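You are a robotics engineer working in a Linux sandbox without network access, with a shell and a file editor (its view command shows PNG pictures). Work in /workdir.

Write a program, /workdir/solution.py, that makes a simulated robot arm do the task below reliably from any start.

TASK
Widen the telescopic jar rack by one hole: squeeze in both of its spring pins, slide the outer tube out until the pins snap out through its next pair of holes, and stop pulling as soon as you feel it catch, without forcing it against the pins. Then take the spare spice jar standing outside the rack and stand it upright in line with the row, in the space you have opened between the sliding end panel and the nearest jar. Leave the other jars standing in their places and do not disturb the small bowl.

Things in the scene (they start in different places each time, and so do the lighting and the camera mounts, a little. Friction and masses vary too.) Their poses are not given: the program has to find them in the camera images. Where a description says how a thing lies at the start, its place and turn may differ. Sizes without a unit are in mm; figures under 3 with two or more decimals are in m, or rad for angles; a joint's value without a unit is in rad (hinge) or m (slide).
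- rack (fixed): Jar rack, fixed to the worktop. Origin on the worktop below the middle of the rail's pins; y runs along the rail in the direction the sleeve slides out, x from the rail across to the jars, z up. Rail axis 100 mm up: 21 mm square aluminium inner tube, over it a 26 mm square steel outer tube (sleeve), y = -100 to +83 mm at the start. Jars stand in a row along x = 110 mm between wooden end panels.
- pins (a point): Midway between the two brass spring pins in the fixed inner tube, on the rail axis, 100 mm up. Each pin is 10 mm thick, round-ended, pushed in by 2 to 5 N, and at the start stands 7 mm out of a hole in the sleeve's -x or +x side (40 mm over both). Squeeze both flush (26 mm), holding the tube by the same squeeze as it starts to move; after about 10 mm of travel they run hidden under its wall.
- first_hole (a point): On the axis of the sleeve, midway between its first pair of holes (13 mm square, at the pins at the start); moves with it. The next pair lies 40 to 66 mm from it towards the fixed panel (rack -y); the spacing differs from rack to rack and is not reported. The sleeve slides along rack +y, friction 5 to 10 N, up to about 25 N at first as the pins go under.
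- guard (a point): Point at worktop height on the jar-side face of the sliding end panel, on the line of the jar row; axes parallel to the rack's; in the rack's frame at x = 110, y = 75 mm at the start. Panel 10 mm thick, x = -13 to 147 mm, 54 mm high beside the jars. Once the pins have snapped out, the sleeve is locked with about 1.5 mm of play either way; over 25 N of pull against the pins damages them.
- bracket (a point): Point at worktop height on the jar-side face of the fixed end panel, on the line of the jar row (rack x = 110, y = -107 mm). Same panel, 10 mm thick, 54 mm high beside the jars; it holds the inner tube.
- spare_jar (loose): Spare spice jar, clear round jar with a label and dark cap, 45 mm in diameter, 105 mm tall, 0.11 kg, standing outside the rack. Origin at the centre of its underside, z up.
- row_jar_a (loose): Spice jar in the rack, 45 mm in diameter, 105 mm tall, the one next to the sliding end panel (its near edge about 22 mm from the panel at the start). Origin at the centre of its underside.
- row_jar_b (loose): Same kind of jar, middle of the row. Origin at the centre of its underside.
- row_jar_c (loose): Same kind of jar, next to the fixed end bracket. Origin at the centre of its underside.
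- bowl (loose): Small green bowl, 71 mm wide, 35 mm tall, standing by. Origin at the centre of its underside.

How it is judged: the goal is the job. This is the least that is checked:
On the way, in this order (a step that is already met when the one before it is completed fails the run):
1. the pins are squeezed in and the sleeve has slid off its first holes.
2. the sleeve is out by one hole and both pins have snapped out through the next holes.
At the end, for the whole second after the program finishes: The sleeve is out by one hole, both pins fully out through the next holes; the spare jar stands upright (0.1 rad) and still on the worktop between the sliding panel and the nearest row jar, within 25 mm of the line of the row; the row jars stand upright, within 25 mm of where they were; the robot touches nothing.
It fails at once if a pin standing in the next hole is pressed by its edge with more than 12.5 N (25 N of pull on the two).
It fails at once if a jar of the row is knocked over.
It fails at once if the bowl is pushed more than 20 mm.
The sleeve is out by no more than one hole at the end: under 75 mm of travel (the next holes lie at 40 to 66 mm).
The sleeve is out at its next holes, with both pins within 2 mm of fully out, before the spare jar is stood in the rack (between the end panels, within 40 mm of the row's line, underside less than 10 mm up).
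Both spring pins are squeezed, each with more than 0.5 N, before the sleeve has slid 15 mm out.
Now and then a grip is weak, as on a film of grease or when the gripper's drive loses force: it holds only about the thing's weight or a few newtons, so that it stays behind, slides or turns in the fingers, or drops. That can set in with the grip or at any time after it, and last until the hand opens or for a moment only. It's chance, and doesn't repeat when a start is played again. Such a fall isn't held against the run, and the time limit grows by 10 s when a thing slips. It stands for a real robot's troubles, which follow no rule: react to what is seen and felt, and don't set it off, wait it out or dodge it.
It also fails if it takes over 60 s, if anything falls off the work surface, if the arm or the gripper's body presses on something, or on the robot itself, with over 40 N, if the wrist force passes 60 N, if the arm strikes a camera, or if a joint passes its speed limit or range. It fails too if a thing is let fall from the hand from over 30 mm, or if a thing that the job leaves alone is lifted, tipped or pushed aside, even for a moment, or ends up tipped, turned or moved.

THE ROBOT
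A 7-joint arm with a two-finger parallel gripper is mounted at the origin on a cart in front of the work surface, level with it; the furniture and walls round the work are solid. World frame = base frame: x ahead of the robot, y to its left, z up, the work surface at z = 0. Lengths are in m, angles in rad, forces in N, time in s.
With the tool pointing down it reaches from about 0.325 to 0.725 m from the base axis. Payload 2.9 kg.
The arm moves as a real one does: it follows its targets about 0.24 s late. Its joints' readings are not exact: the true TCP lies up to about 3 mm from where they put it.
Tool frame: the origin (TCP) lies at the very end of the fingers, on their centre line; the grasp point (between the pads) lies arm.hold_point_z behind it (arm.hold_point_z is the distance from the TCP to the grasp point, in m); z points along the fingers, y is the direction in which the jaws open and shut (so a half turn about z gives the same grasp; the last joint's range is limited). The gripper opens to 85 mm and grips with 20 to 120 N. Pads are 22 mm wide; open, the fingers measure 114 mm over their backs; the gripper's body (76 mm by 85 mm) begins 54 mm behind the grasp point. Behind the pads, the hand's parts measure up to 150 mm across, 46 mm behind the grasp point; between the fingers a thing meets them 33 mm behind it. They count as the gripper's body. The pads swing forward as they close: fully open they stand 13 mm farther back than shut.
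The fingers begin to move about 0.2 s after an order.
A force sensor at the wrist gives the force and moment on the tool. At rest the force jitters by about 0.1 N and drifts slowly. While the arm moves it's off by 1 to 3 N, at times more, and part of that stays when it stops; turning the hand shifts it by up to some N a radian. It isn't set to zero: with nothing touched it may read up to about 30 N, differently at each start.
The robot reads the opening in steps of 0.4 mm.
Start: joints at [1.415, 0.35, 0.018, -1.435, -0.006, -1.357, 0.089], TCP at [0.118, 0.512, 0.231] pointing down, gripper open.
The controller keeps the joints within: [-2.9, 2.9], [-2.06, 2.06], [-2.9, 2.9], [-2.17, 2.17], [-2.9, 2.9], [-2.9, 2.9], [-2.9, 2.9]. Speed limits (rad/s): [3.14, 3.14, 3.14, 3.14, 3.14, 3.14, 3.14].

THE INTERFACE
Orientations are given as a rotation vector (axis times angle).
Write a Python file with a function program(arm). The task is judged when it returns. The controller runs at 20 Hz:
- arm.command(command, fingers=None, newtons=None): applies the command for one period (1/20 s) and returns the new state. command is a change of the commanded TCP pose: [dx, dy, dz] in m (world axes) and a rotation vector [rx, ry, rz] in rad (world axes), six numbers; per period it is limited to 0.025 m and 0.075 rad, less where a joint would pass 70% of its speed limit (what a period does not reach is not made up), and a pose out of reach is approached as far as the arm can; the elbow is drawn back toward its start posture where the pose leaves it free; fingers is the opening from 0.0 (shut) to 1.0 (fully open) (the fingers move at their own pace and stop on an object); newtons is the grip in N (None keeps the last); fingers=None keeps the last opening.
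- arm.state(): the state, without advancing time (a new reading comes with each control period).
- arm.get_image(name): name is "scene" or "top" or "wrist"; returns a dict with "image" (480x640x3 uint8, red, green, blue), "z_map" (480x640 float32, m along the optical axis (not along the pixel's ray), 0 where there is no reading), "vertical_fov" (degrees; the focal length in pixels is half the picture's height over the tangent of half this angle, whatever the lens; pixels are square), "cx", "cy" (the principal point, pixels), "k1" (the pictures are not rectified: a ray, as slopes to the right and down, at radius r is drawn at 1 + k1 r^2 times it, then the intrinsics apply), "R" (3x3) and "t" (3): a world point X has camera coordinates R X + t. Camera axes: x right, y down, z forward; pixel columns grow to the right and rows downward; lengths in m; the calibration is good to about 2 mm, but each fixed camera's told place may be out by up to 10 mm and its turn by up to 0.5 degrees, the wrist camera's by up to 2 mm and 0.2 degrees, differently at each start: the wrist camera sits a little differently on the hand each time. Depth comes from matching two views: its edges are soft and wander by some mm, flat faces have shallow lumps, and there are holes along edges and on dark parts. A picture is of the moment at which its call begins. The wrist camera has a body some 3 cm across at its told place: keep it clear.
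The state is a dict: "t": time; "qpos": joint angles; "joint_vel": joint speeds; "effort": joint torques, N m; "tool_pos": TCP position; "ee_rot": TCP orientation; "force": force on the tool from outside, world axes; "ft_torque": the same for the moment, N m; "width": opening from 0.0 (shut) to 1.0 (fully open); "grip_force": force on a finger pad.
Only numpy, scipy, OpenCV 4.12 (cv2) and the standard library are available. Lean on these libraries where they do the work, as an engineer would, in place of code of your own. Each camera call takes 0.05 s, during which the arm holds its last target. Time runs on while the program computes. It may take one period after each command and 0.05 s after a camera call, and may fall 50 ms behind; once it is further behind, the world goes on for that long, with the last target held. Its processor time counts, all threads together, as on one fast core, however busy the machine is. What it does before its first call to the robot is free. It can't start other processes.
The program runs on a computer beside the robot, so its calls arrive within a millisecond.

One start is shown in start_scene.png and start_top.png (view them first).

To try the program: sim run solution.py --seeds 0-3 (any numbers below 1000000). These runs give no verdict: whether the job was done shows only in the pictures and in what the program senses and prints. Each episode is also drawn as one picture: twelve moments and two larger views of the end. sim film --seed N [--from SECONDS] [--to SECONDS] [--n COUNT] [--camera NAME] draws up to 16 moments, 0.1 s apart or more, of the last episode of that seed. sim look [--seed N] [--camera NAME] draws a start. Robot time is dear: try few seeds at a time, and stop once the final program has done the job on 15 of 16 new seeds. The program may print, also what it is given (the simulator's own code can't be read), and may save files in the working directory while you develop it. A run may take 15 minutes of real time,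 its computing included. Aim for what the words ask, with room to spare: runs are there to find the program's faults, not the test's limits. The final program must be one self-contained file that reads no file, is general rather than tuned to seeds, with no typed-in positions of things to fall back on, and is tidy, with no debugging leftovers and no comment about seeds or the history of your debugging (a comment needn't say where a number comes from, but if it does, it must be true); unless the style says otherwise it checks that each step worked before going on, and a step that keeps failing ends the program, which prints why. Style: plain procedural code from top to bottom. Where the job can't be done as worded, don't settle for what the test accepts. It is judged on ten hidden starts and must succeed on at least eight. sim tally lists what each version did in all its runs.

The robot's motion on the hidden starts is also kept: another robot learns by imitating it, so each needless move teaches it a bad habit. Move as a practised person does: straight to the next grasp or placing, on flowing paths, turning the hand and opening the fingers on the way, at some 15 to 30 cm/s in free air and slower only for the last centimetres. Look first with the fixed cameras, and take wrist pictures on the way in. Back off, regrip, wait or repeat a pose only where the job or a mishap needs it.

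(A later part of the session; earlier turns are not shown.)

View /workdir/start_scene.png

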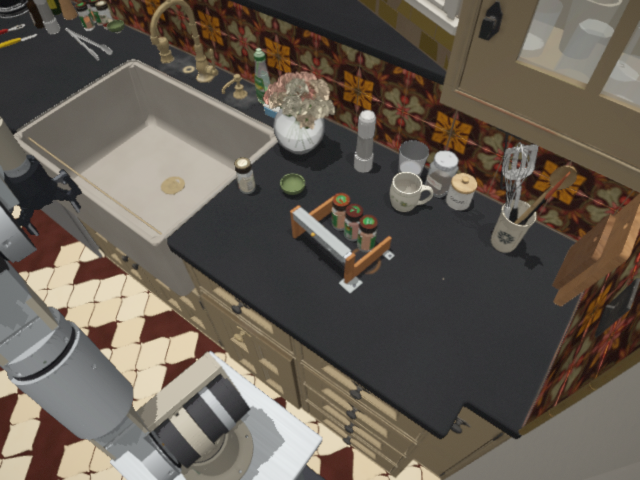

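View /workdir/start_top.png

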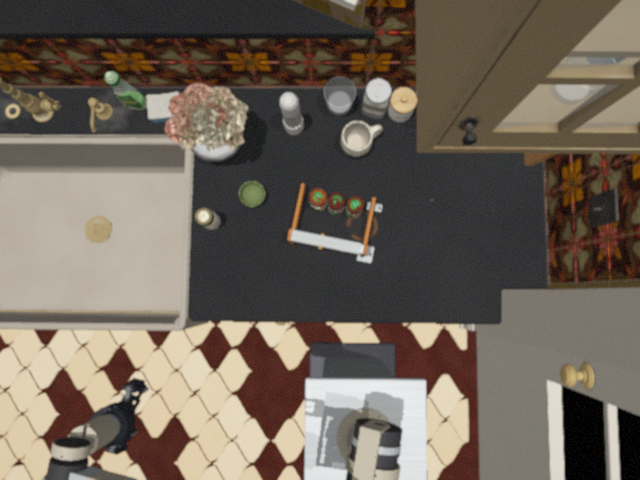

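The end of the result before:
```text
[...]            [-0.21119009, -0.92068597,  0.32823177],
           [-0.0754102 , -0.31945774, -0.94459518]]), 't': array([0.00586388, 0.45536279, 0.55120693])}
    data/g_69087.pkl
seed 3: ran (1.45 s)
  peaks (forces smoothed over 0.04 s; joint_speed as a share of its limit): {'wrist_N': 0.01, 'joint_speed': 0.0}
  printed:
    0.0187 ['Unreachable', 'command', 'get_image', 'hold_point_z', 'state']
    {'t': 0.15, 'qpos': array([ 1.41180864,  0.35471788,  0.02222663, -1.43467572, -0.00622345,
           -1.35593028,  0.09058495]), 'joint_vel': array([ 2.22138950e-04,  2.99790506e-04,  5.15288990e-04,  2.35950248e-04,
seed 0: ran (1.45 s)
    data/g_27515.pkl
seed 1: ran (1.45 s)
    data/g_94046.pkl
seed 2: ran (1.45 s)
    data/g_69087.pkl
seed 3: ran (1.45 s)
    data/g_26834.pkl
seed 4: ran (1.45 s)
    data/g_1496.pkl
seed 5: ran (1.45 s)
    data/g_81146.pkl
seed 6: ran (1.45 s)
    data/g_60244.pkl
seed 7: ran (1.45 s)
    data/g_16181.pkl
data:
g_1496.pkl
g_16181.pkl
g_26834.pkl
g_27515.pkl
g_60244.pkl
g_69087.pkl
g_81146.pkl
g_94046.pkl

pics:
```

```bash
cd /workdir; i=0; for f in $(grep data/ grab.log); do mv $f data/s$i.pkl; i=$((i+1)); done
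cat > util.py <<'E'
import numpy as np, cv2, pickle
from scipy.spatial.transform import Rotation as Rot
def cloud(im):
    h,w=im['z_map'].shape
    f=h/2/np.tan(np.radians(im['vertical_fov'])/2)
    u,v=np.meshgrid((np.arange(w)-im['cx'])/f,(np.arange(h)-im['cy'])/f)
    r2=u*u+v*v; s=np.ones_like(r2)
    for _ in range(8): s=1/(1+im['k1']*r2*s*s)
    z=im['z_map']
    P=np.dstack([u*s*z,v*s*z,z])
    return (P-im['t'])@im['R']
def proj(im,X):
    f=240/np.tan(np.radians(im['vertical_fov'])/2)
    c=X@im['R'].T+im['t']; s=c[...,:2]/c[...,2:]
    s=s*(1+im['k1']*(s*s).sum(-1,keepdims=True))
    return s*f+[im['cx'],im['cy']]
E
cat > v.py <<'E'
from util import *
for cam in('top','scene'):
  T=[]
  for i in range(8):
    d=pickle.load(open(f'data/s{i}.pkl','rb'));im=d[cam]
    c=proj(im,np.array([.55,.12,0])).astype(int)
    T.append(cv2.resize(im['image'][c[1]-100:c[1]+100,c[0]-160:c[0]+160,::-1],None,fx=2,fy=2,interpolation=cv2.INTER_CUBIC))
  T.append(T[0]*0)
  cv2.imwrite(cam+'.png',np.vstack([np.hstack(T[i:i+3]) for i in (0,3,6)]))
d=pickle.load(open(f'data/s0.pkl','rb'))
T=[]
for cam in('top','scene'):
    im=d[cam];P=cloud(im);c=proj(im,np.array([.55,.2,0])).astype(int)
    z=cv2.applyColorMap(np.clip((P[...,2]+.01)/.14*255,0,255).astype('u1'),cv2.COLORMAP_JET);z[im['z_map']==0]=0
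    T.append(np.hstack([cv2.resize(a[c[1]-70:c[1]+70,c[0]-110:c[0]+110],None,fx=4,fy=4,interpolation=cv2.INTER_NEAREST) for a in (im['image'][...,::-1],z)]))
cv2.imwrite('z.png',np.vstack(T))
s=d['state'];Rt=Rot.from_rotvec(s['ee_rot']).as_matrix();w=d['wrist']
print(Rt, Rt.T@(-w['R'].T@w['t']-s['tool_pos']), Rt.T@w['R'].T)
E
python3 v.py; sim look --seed 0 --camera wrist
```

View /workdir/top.png

View /workdir/scene.png

View /workdir/z.png

```text
[[ 0.22539554  0.97426503 -0.00212381]
 [ 0.97426002 -0.22540176 -0.00338668]
 [-0.00377824 -0.0013058  -0.99999201]] [ 0.08483294 -0.00522565 -0.1430619 ] [[ 1.19331255e-03 -9.45828966e-01 -3.24663123e-01]
 [ 9.99999075e-01  1.34051247e-03 -2.29727578e-04]
 [ 6.52497961e-04 -3.24662548e-01  9.45829691e-01]]
picture: /workdir/pics/look_1.png
```

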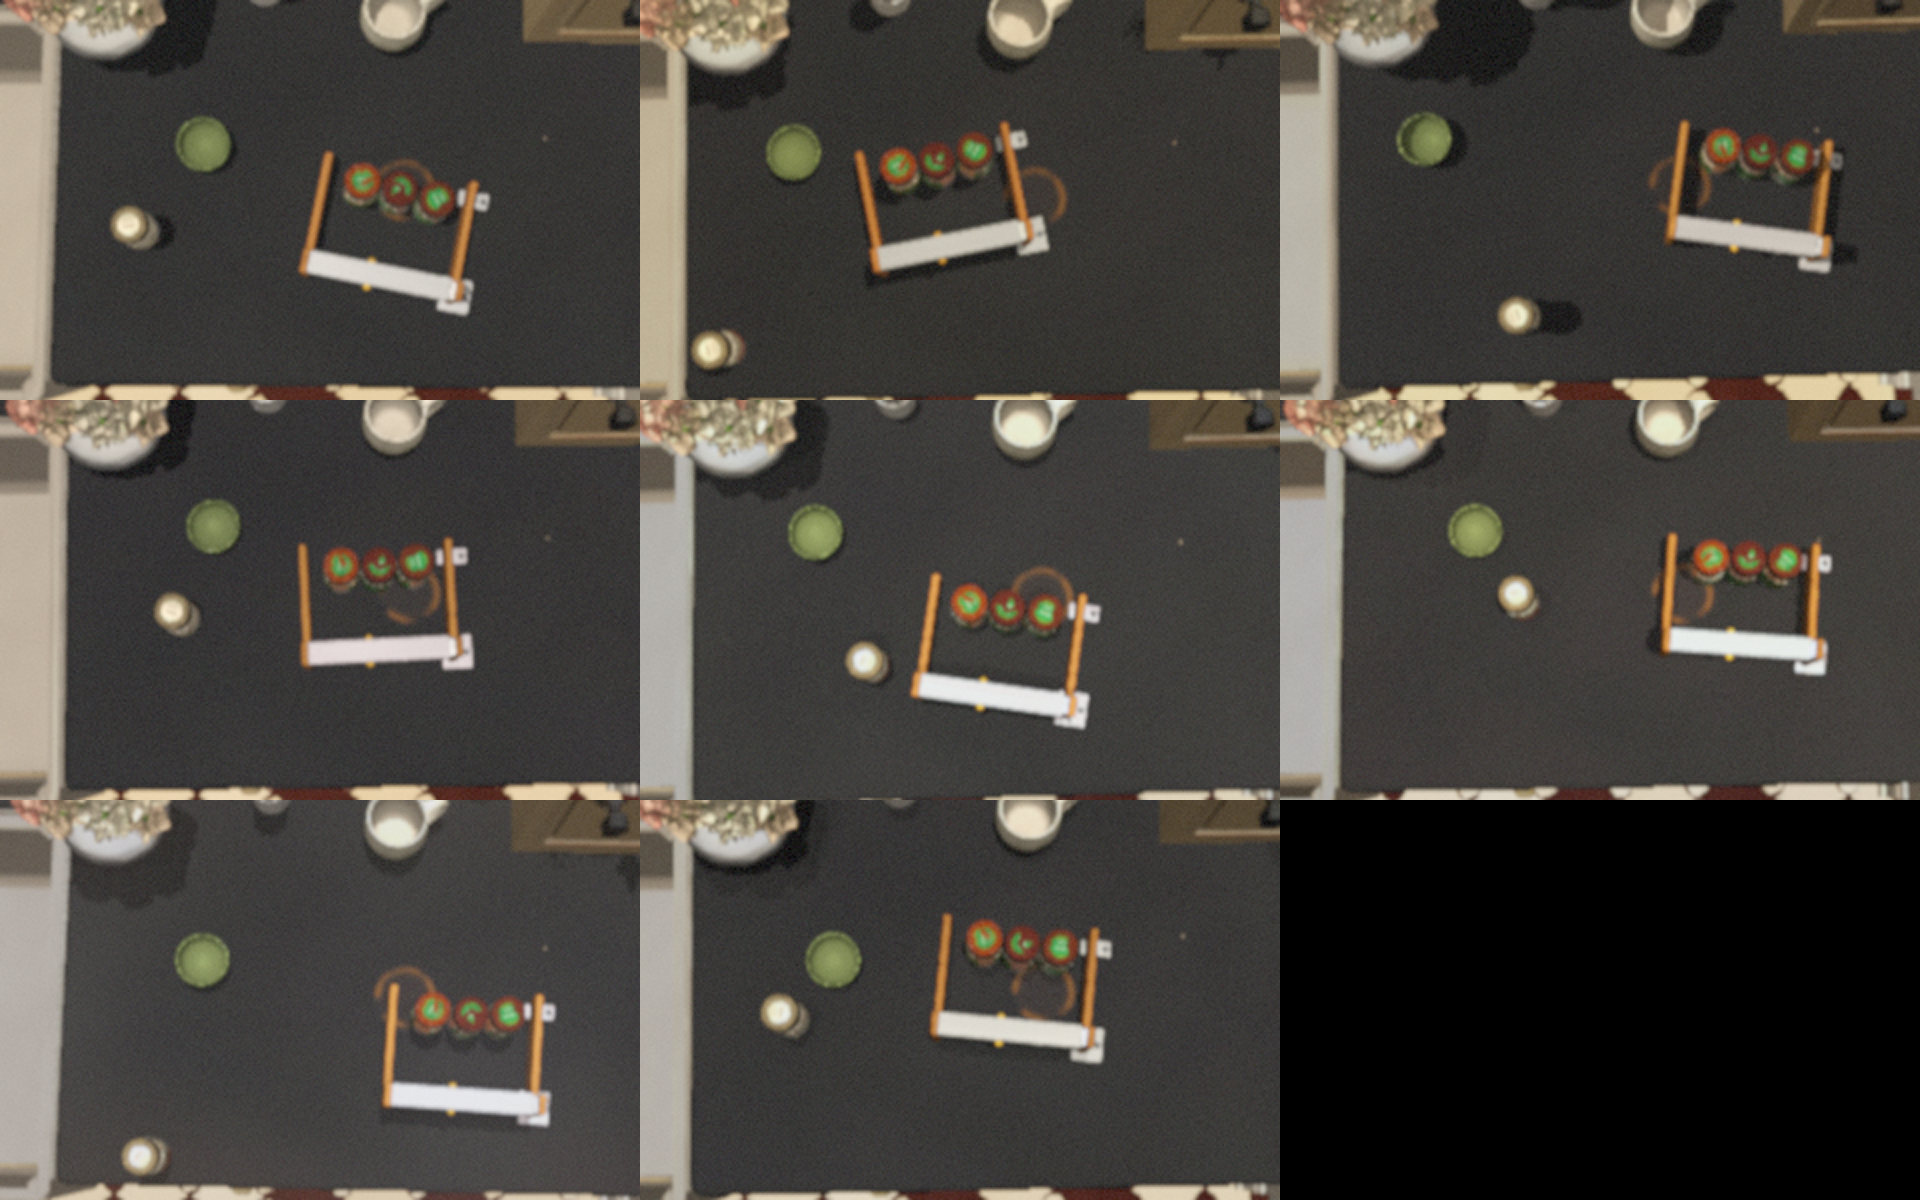

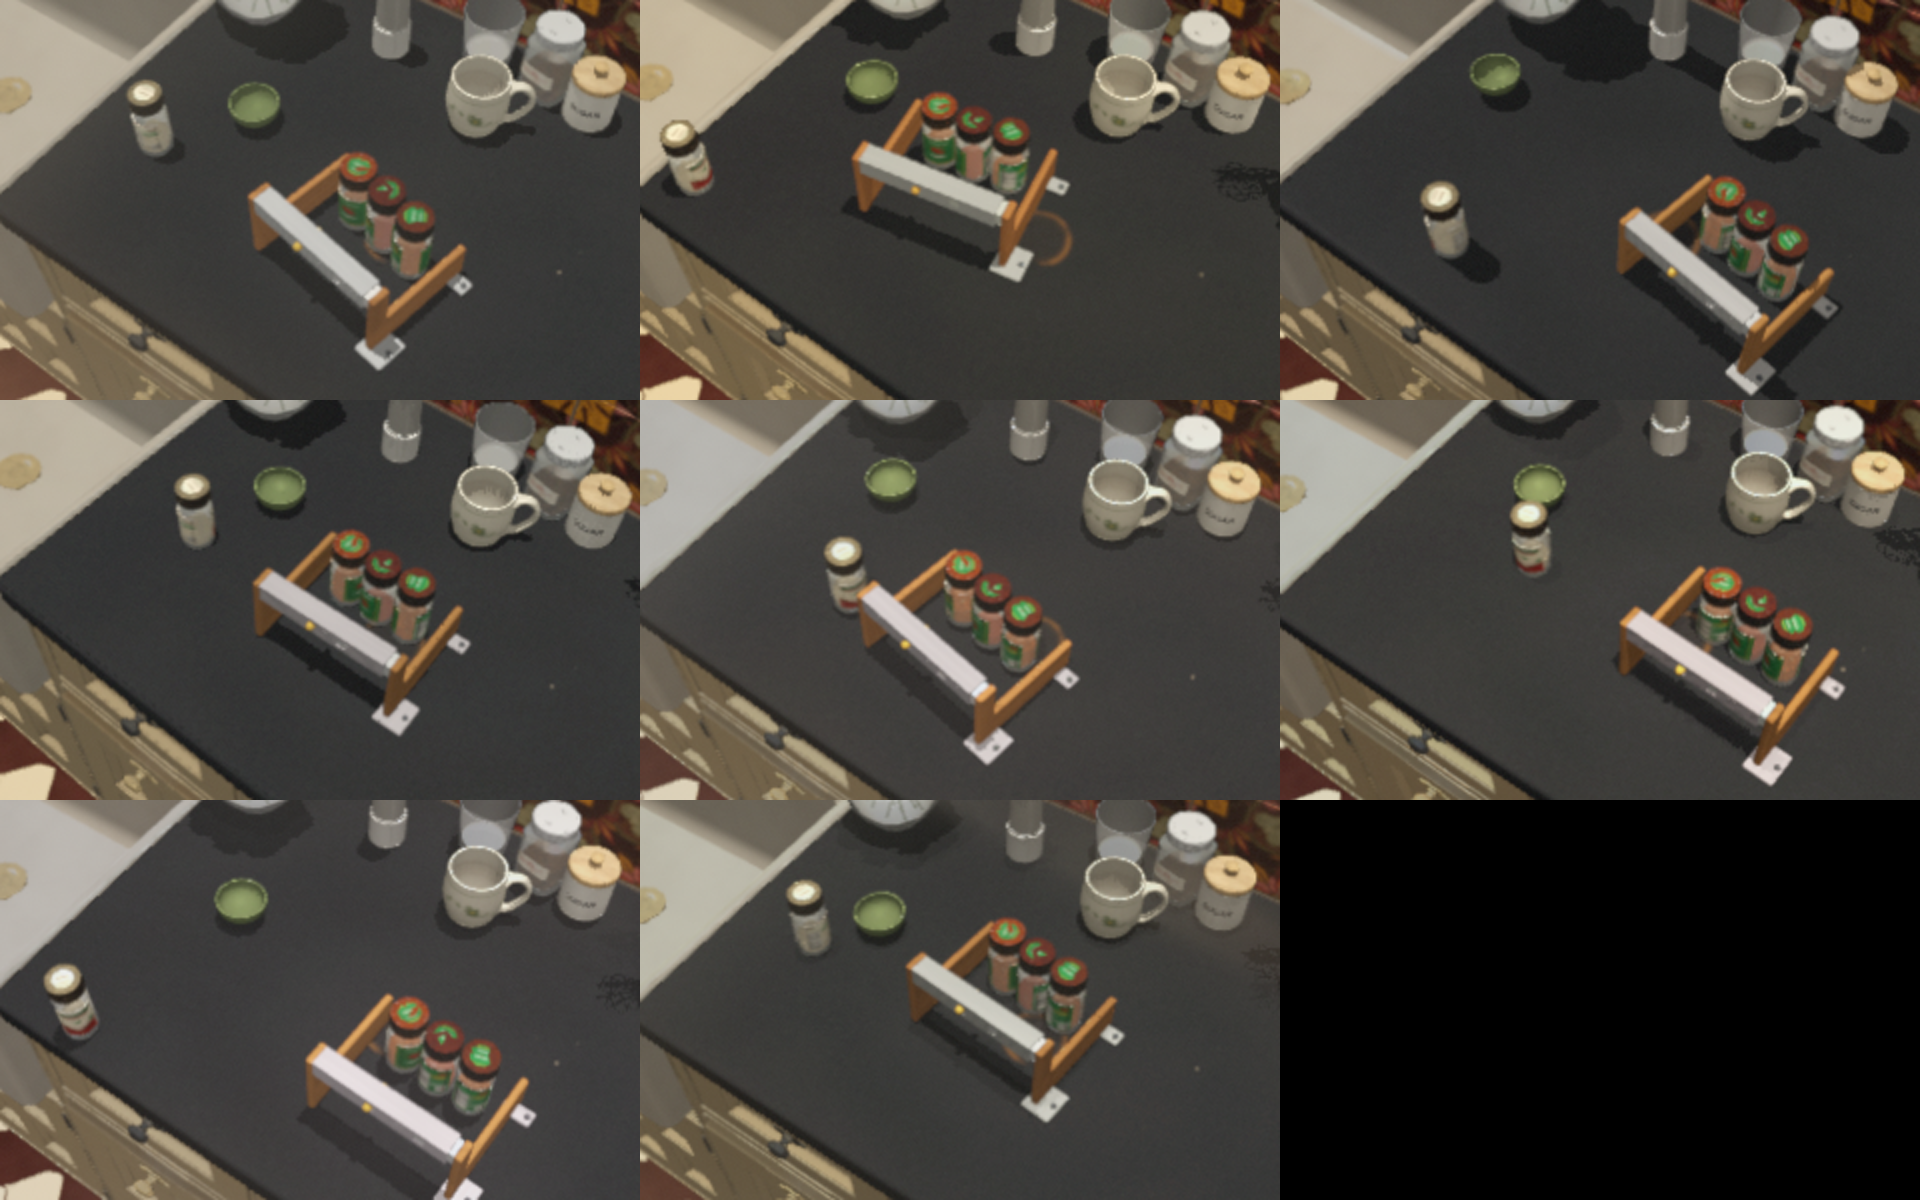

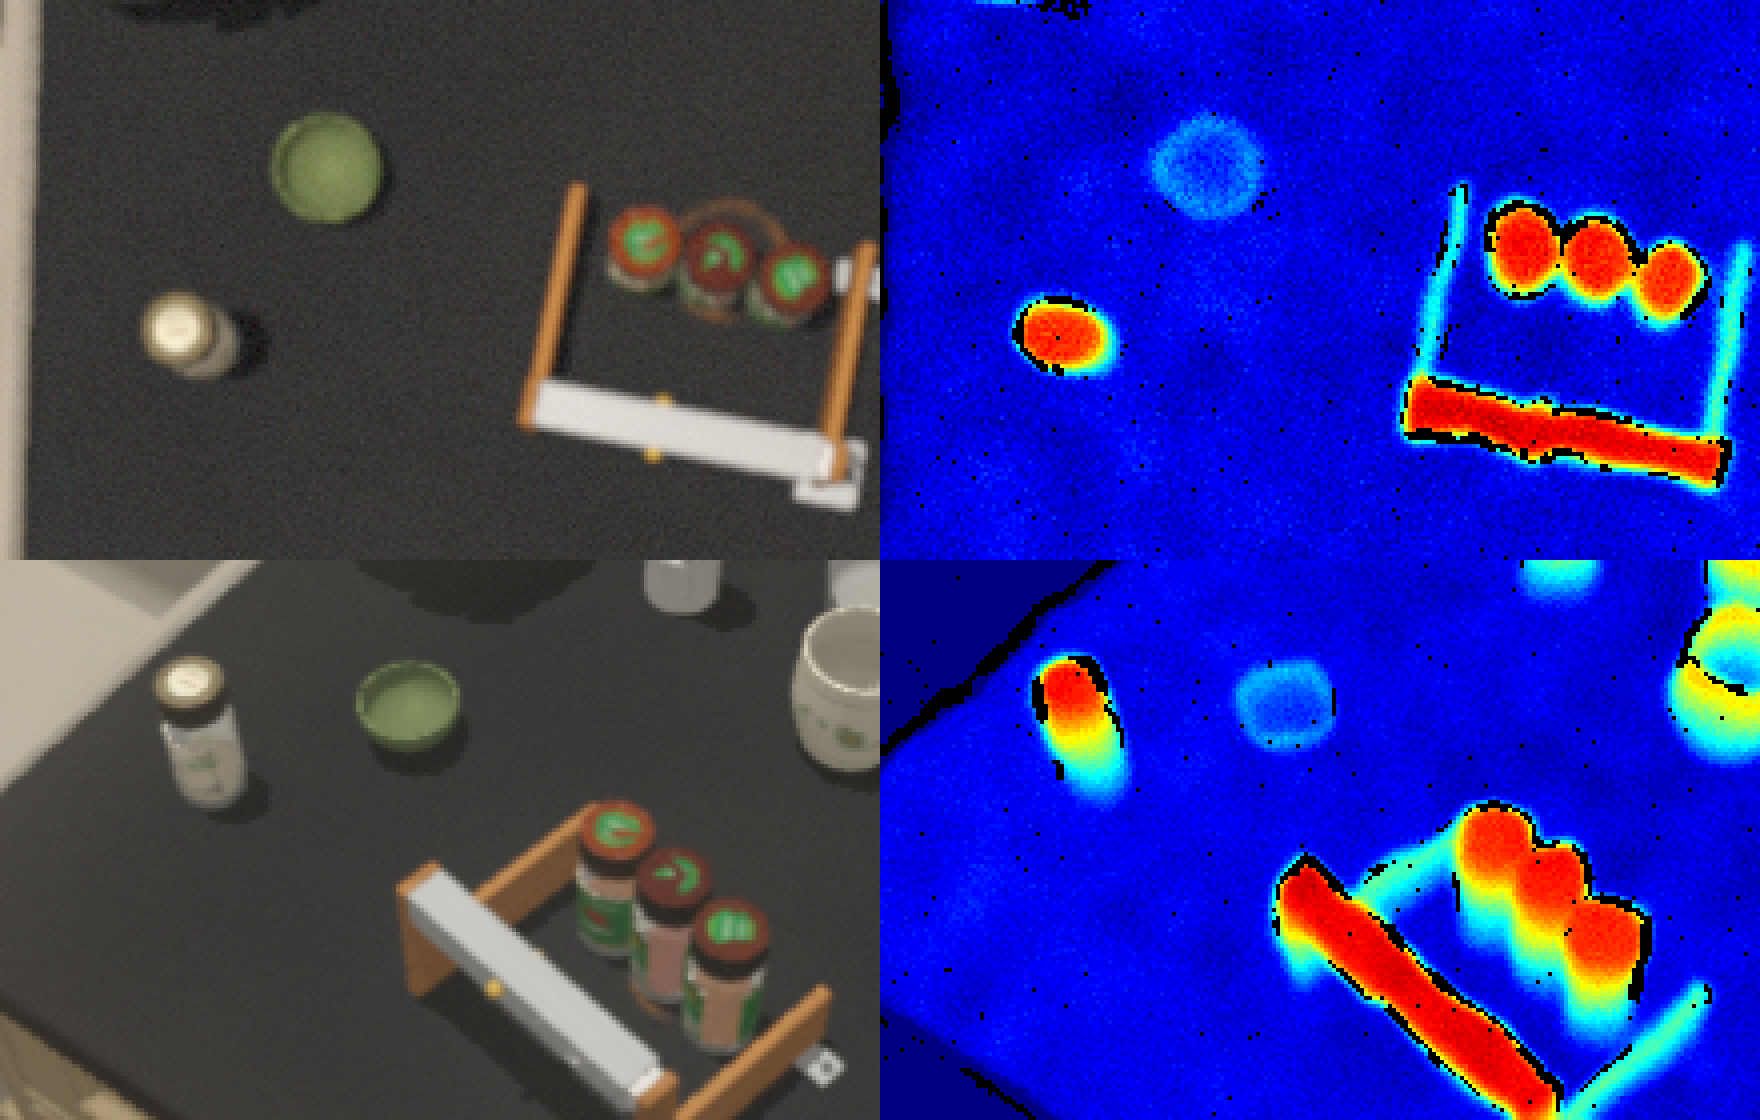

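```bash
cd /workdir; cat > p1.py <<'E'
from util import *
def coarse(im,verbose=False):
    P=cloud(im);ok=(im['z_map']>0)&(np.hypot(P[...,0],P[...,1])<.85)&(P[...,0]>.25)
    Q=P[ok&(abs(P[...,2])<.025)][::7]
    A=np.c_[Q[:,:2],np.ones(len(Q))];k=np.ones(len(Q),bool)
    for _ in range(3):
        c=np.linalg.lstsq(A[k],Q[k,2],rcond=None)[0];k=abs(A@c-Q[:,2])<.006
    H=P[...,2]-P[...,:2]@c[:2]-c[2]
    n,L=cv2.connectedComponents((ok&(H>.08)).astype('u1'))
    B=[]
    for i in range(1,n):
        m=L==i
        if m.sum()<40: continue
        p=P[m][:,:2];(cx,cy),(a,b),ang=cv2.minAreaRect(p.astype('f4'))
        B.append((p.mean(0),max(a,b),min(a,b),np.percentile(H[m],80),p,np.array([cx,cy])))
    r=[b for b in B if b[1]>.17 and b[2]<.05][0]
    y=np.linalg.svd(r[4]-r[0],full_matrices=False)[2][0];y*=np.sign(y[1]);x=np.array([y[1],-y[0]])
    o=r[0]+y*((r[5]-r[0])@y+.016)
    if verbose:
      print('rack',o.round(3),np.degrees(np.arctan2(x[1],x[0])).round(1),c.round(4))
      for b in B: print('  ',b[0].round(3),((b[0]-o)@np.c_[x,y]).round(3),np.round(b[1:4],3),len(b[4]))
      hsv=cv2.cvtColor(im['image'],cv2.COLOR_RGB2HSV)
      g=ok&(hsv[...,0]>28)&(hsv[...,0]<50)&(hsv[...,1]>70)&(hsv[...,2]>80)&(H<.04)
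      print('   bowl',((np.median(P[g][:,:2],0)-o)@np.c_[x,y]).round(3))
    return o,x,y
if __name__=='__main__':
  for i in range(8):
    print(i);coarse(pickle.load(open(f'data/s{i}.pkl','rb'))['top'],1)
E
python3 p1.py
```

View /workdir/pics/look_1.png

```text
0
rack [ 0.49  -0.492] -88.7 [-0.0015 -0.0004  0.0034]
   [ 0.653 -0.15 ] [-0.339  0.171] [0.456 0.206 0.88 ] 31938
   [0.823 0.193] [-0.677  0.349] [0.029 0.008 0.182] 186
   [0.751 0.365] [-0.852  0.281] [0.123 0.032 0.199] 904
   [ 0.469 -0.493] [ 0.    -0.021] [0.447 0.047 0.35 ] 14953
   [0.551 0.029] [-0.52   0.073] [0.13  0.049 0.107] 673
   [0.504 0.358] [-0.85   0.034] [0.047 0.035 0.105] 228
   [0.444 0.05 ] [-0.543 -0.033] [0.197 0.034 0.114] 786
   bowl [-0.768  0.152]
1
rack [0.482 0.147] 10.4 [ 0.001   0.0062 -0.0148]
   [ 0.581 -0.272] [ 0.021 -0.43 ] [0.731 0.338 0.824] 47896
   [0.818 0.208] [ 0.342 -0.   ] [0.033 0.011 0.192] 236
   [0.74 0.38] [0.296 0.182] [0.135 0.038 0.2  ] 1168
   [0.599 0.103] [ 0.107 -0.065] [0.039 0.036 0.105] 188
   [0.585 0.174] [0.106 0.008] [0.091 0.045 0.105] 432
   [0.485 0.128] [ 0.    -0.019] [0.206 0.027 0.113] 673
   [0.361 0.434] [-0.067  0.304] [0.042 0.042 0.107] 246
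   bowl [0.173 0.169]
2
rack [ 0.484 -0.054] -9.0 [0.0038 0.0028 0.0065]
   [ 0.587 -0.283] [ 0.137 -0.209] [0.726 0.331 0.824] 48298
   [0.826 0.194] [0.298 0.299] [0.019 0.005 0.156] 85
   [0.75  0.366] [0.196 0.457] [0.12  0.033 0.197] 960
   [ 0.591 -0.082] [ 0.109 -0.01 ] [0.14  0.047 0.105] 641
   [ 0.483 -0.065] [ 0.    -0.011] [0.201 0.028 0.113] 711
   [0.394 0.227] [-0.134  0.263] [0.041 0.033 0.105] 176
   bowl [0.088 0.427]
3
rack [0.472 0.059] 0.6 [-0.0005 -0.0051  0.003 ]
   [ 0.588 -0.277] [ 0.112 -0.337] [0.729 0.328 0.843] 47566
   [0.822 0.186] [0.352 0.124] [0.036 0.012 0.188] 261
   [0.745 0.364] [0.277 0.302] [0.146 0.047 0.199] 1348
   [0.58  0.092] [0.108 0.032] [0.039 0.039 0.105] 197
   [0.581 0.023] [ 0.108 -0.037] [0.087 0.045 0.105] 446
   [0.523 0.304] [0.053 0.245] [0.044 0.034 0.104] 201
   [0.472 0.05 ] [ 0.    -0.008] [0.198 0.031 0.112] 719
   bowl [0.183 0.206]
4
rack [0.42  0.098] -10.3 [-0.0027 -0.0004 -0.0086]
   [ 0.584 -0.263] [ 0.226 -0.326] [0.721 0.336 0.851] 50632
   [0.814 0.196] [0.37  0.166] [0.039 0.02  0.19 ] 304
   [0.741 0.373] [0.267 0.328] [0.143 0.044 0.201] 1416
   [0.527 0.067] [ 0.11  -0.012] [0.13  0.045 0.105] 639
   [0.47 0.24] [0.023 0.149] [0.043 0.035 0.106] 216
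   [0.417 0.081] [ 0.    -0.018] [0.204 0.029 0.113] 681
   bowl [0.187 0.251]
5
rack [ 0.476 -0.043] -4.9 [-0.0007 -0.0006 -0.0038]
   [ 0.584 -0.279] [ 0.128 -0.226] [0.725 0.333 0.835] 49379
   [0.82  0.194] [0.323 0.265] [0.034 0.013 0.184] 238
   [0.743 0.368] [0.231 0.432] [0.141 0.04  0.2  ] 1095
   [ 0.584 -0.065] [ 0.109 -0.014] [0.135 0.046 0.106] 663
   [0.546 0.225] [0.047 0.273] [0.042 0.04  0.106] 216
   [ 0.475 -0.059] [-0.    -0.016] [0.203 0.029 0.113] 734
   bowl [0.144 0.347]
6
rack [ 0.418 -0.049] -3.0 [ 0.004  -0.0047  0.0068]
   [ 0.581 -0.279] [ 0.175 -0.221] [0.727 0.334 0.842] 50047
   [0.82  0.191] [0.388 0.261] [0.036 0.016 0.187] 280
   [0.743 0.366] [0.303 0.432] [0.143 0.05  0.198] 1393
   [ 0.525 -0.069] [ 0.107 -0.015] [0.138 0.046 0.107] 671
   [ 0.418 -0.06 ] [ 0.    -0.011] [0.203 0.028 0.113] 689
   [0.338 0.335] [-0.101  0.379] [0.048 0.035 0.106] 229
   bowl [0.166 0.341]
7
rack [0.502 0.075] -7.8 [ 0.0087  0.0004 -0.0095]
   [ 0.582 -0.281] [ 0.127 -0.343] [0.729 0.332 0.825] 49491
   [0.823 0.198] [0.301 0.165] [0.03  0.009 0.185] 182
   [0.747 0.366] [0.203 0.321] [0.134 0.044 0.2  ] 1148
   [0.608 0.041] [ 0.11 -0.02] [0.137 0.049 0.105] 713
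   [0.525 0.339] [-0.013  0.265] [0.043 0.038 0.104] 235
   [0.5   0.059] [ 0.    -0.016] [0.196 0.035 0.113] 731
   bowl [0.076 0.226]
```

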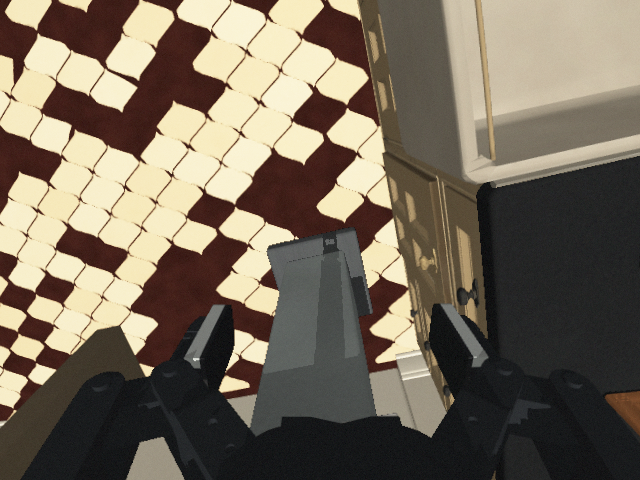

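```bash
cd /workdir; time (for s in $(seq 8 37); do sim look --seed $s --camera top; done > looks.log); cat > v2.py <<'E'
from util import *
fs=[l.split()[-1] for l in open('looks.log')]
T=[]
for i,f in enumerate(fs):
    a=cv2.imread(f);a=cv2.resize(a,(640,480))[120:350,160:480].copy();cv2.putText(a,str(i+8),(5,20),0,.7,(0,255,255),2);T.append(a)
cv2.imwrite('top.png',np.vstack([np.hstack(T[i:i+6]) for i in range(0,30,6)]))
d=pickle.load(open(f'data/s0.pkl','rb'))
P=np.vstack([cloud(d[c])[d[c]['z_map']>0] for c in('top','scene')])
for x in np.arange(.9,.1,-.05):
    print('%.2f'%x,end=' ')
    for y in np.arange(.6,-.5,-.05):
        m=(abs(P[:,0]-x)<.025)&(abs(P[:,1]-y)<.025)&(P[:,2]>.13)
        print('%3d'%(np.percentile(P[m,2],2)*100) if m.sum()>30 else '  .',end='')
    print()
E
python3 v2.py
```

View /workdir/top.png

```text
0.90   .  .  . 14 13  .  .  .  .  .  . 26  . 26  . 15 13 16 14 18  . 13
0.85   .  .  . 18 20 16 14  . 13  .  .  .  . 47  .  . 17 13 13  .  . 13
0.80   .  . 15 19 22 18 14  . 13  .  .  .  . 48  .  . 21  . 13 27  . 13
0.75   .  . 13 13 13 13 13  .  .  .  .  .  . 50  .  .  .  .  .  .  . 13
0.70   .  .  .  .  .  .  .  .  .  .  .  .  . 51  .  .  .  .  .  .  . 13
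0.65   .  .  .  .  .  .  .  .  .  .  .  .  . 50 50 49 50 49 49 48 46 33
0.60   .  .  .  .  .  .  .  .  .  .  .  .  .  . 52 49 49 49 49 49  .  .
0.55   .  .  .  .  .  .  .  .  .  .  .  .  .  .  .  .  .  .  .  .  .  .
0.50   .  .  .  .  .  .  .  .  .  .  .  .  .  .  .  .  .  .  .  .  .  .
0.45   .  .  .  .  .  .  .  .  .  .  .  .  .  .  .  .  .  .  .  .  .  .
0.40   .  .  .  .  .  .  .  .  .  .  .  .  .  .  .  .  .  .  .  .  .  .
0.35   .  .  .  .  .  .  .  .  .  .  .  .  .  .  .  .  .  .  .  .  .  .
0.30   .  .  .  .  .  .  .  .  .  .  .  .  .  .  .  .  .  .  .  .  .  .
0.25   .  .  .  .  .  .  .  .  .  .  .  .  .  .  .  .  .  .  .  .  .  .
0.20   .  . 26  .  .  .  .  .  .  .  .  .  .  .  .  .  .  .  .  .  .  .
0.15   . 28 29  .  .  .  .  .  .  .  .  .  .  .  .  .  .  .  .  .  .  .

real	1m19.977s
user	0m0.782s
sys	0m0.186s
```

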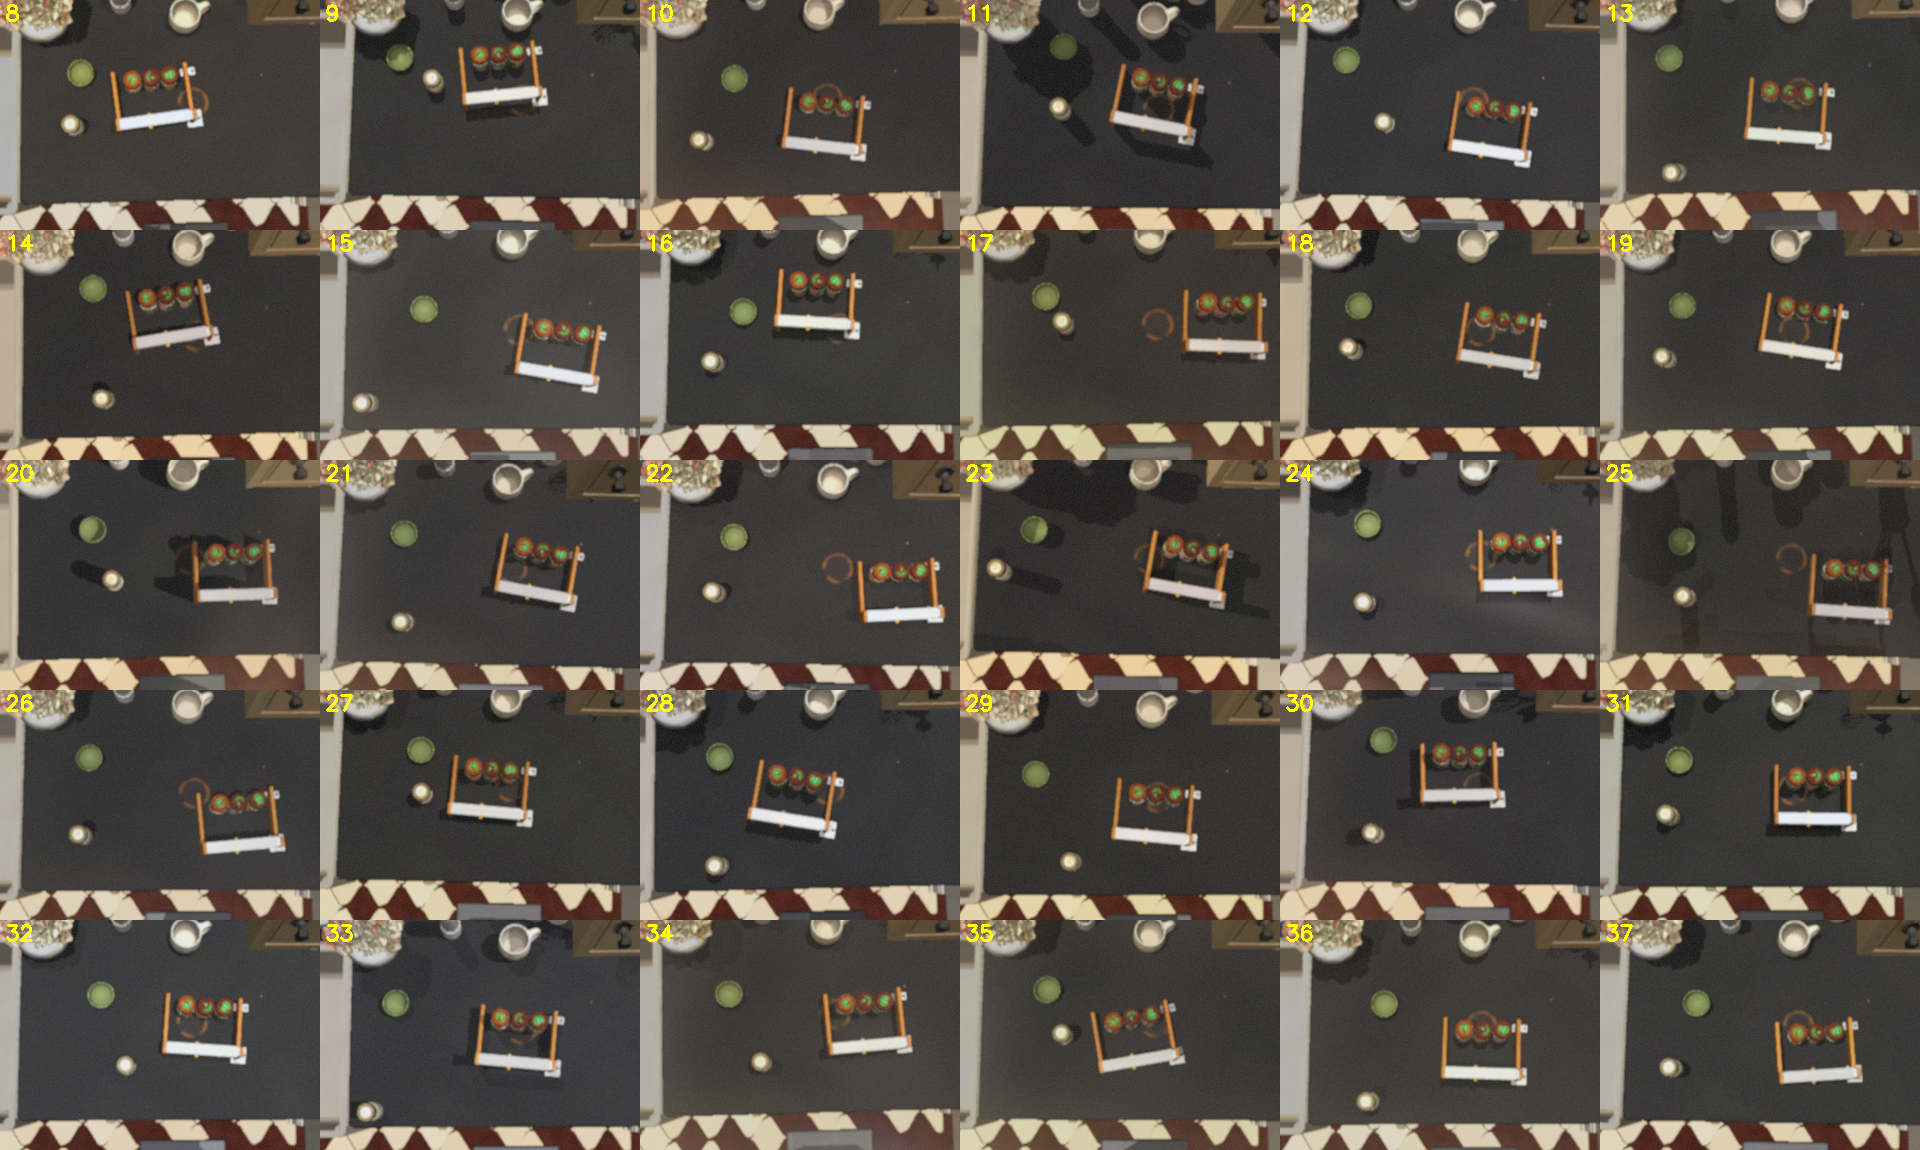

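```bash
cd /workdir; sed -i 's/b\[1\]>.17 and b\[2\]<.05/b[1]>.17 and b[2]<.05 and b[3]<.13/' p1.py
(cat util.py; sed -n '2,/return o,x,y/p' p1.py; cat <<'E'
def program(arm):
    top=arm.get_image('top');o,x,y=coarse(top)
    s=arm.state();p0=s['tool_pos'].copy();R0=Rot.from_rotvec(s['ee_rot'])
    R1=Rot.from_matrix(np.c_[np.r_[y,0],np.r_[x,0],[0,0,-1]]);rv=(R1*R0.inv()).as_rotvec()
    p1=np.r_[o,.15];N=50;prev=0;L=[];ims=[]
    for i in range(1,N+15):
        u=min(1,i/N);u=u*u*(3-2*u)
        s=arm.command(np.r_[(p1-p0)*(u-prev),rv*(u-prev)],fingers=.75);prev=u
        L.append((p0+(p1-p0)*u,s))
        if i in(25,30,35,40,45,50,N+14): ims.append((arm.state(),arm.get_image('wrist')))
    for c,s in L[::3]: print(round(s['t'],2),c.round(4),s['tool_pos'].round(4),s['force'].round(1),round(s['width'],3))
    print(s['qpos'],(Rot.from_rotvec(s['ee_rot'])*R1.inv()).as_rotvec())
    pickle.dump((ims,o,x,y),open('data/w0.pkl','wb'))
E
) > e1.py; sim run e1.py --seeds 4
cat > v3.py <<'E'
from util import *
ims,o,x,y=pickle.load(open('data/w0.pkl','rb'))
T=[im['image'][...,::-1] for s,im in ims]
for k in (4,6):
    im=ims[k][1];P=cloud(im);z=cv2.applyColorMap(np.clip((P[...,2]+.01)/.14*255,0,255).astype('u1'),cv2.COLORMAP_JET);z[im['z_map']==0]=0;T.append(z)
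cv2.imwrite('z.png',np.vstack([np.hstack(T[i:i+3]) for i in (0,3,6)]))
E
python3 v3.py
```

View /workdir/z.png

```text
seed 4: ran (4.9 s)
  peaks (forces smoothed over 0.04 s; joint_speed as a share of its limit): {'wrist_N': 1.12, 'joint_speed': 0.24}
  printed:
    0.1 [0.118  0.5118 0.2284] [0.1177 0.5123 0.2285] [-12.6  -1.1  -3.7] 1.0
    0.25 [0.1232 0.5048 0.227 ] [0.1177 0.5123 0.2285] [-12.5  -1.2  -3.6] 1.0
    0.4 [0.1338 0.4901 0.2243] [0.1193 0.5098 0.2295] [-13.5  -0.1  -3.2] 0.776
    0.55 [0.1492 0.4691 0.2203] [0.1276 0.498  0.2282] [-13.1  -0.7  -4.8] 0.75
    0.7 [0.1685 0.4426 0.2153] [0.1419 0.4796 0.2254] [-13.5  -1.   -3.7] 0.75
    0.85 [0.1909 0.4118 0.2095] [0.1595 0.4564 0.2213] [-12.5   0.8  -4.1] 0.75
    1.0 [0.2157 0.3778 0.2031] [0.1805 0.4284 0.2163] [-12.6  -1.3  -5.6] 0.75
    1.15 [0.242  0.3416 0.1962] [0.2043 0.3966 0.2104] [-12.6   0.1  -2.3] 0.75
    1.3 [0.2692 0.3043 0.1892] [0.2299 0.362  0.204 ] [-12.1   0.4  -3.7] 0.75
    1.5 [0.2963 0.2671 0.1822] [0.2648 0.3152 0.1957] [-10.1  -1.4  -7.1] 0.75
    1.7 [0.3227 0.2309 0.1754] [0.2926 0.2752 0.1875] [-13.2  -1.   -4.4] 0.75
    1.85 [0.3475 0.1969 0.169 ] [0.3159 0.2433 0.1835] [-10.5  -0.2  -4.1] 0.75
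    2.05 [0.3699 0.1661 0.1632] [0.3439 0.2041 0.177 ] [-12.2  -0.1  -2.7] 0.75
    2.2 [0.3892 0.1396 0.1582] [0.3598 0.1774 0.1705] [-12.1  -0.9  -2.9] 0.75
    2.4 [0.4045 0.1185 0.1542] [0.3808 0.1438 0.1637] [-11.2  -2.5  -5.6] 0.75
    2.6 [0.4152 0.1039 0.1514] [0.3988 0.1187 0.159 ] [-12.9  -1.6  -3.9] 0.75
    2.75 [0.4203 0.0968 0.1501] [0.4088 0.1049 0.1566] [-12.6  -1.3  -3.2] 0.75
    2.95 [0.4207 0.0963 0.15  ] [0.4177 0.0966 0.154 ] [-12.2  -0.1  -3.8] 0.75
    3.1 [0.4207 0.0963 0.15  ] [0.4198 0.096  0.1531] [-12.4  -1.2  -3.9] 0.75
    3.25 [0.4207 0.0963 0.15  ] [0.4204 0.0969 0.1525] [-12.1  -0.8  -4. ] 0.75
    3.4 [0.4207 0.0963 0.15  ] [0.4214 0.0966 0.1522] [-11.7  -1.   -3.7] 0.75
    3.55 [0.4207 0.0963 0.15  ] [0.4223 0.0965 0.1522] [-12.   -1.1  -3.8] 0.75
    [ 0.54938773  0.26539874 -0.26667658 -1.78906545  0.08098161 -1.09537659
     -1.15143746] [ 0.00327861 -0.00115997  0.00102928]
seed 4 drawn, picture: /workdir/pics/film_9_4.png
1 run
```

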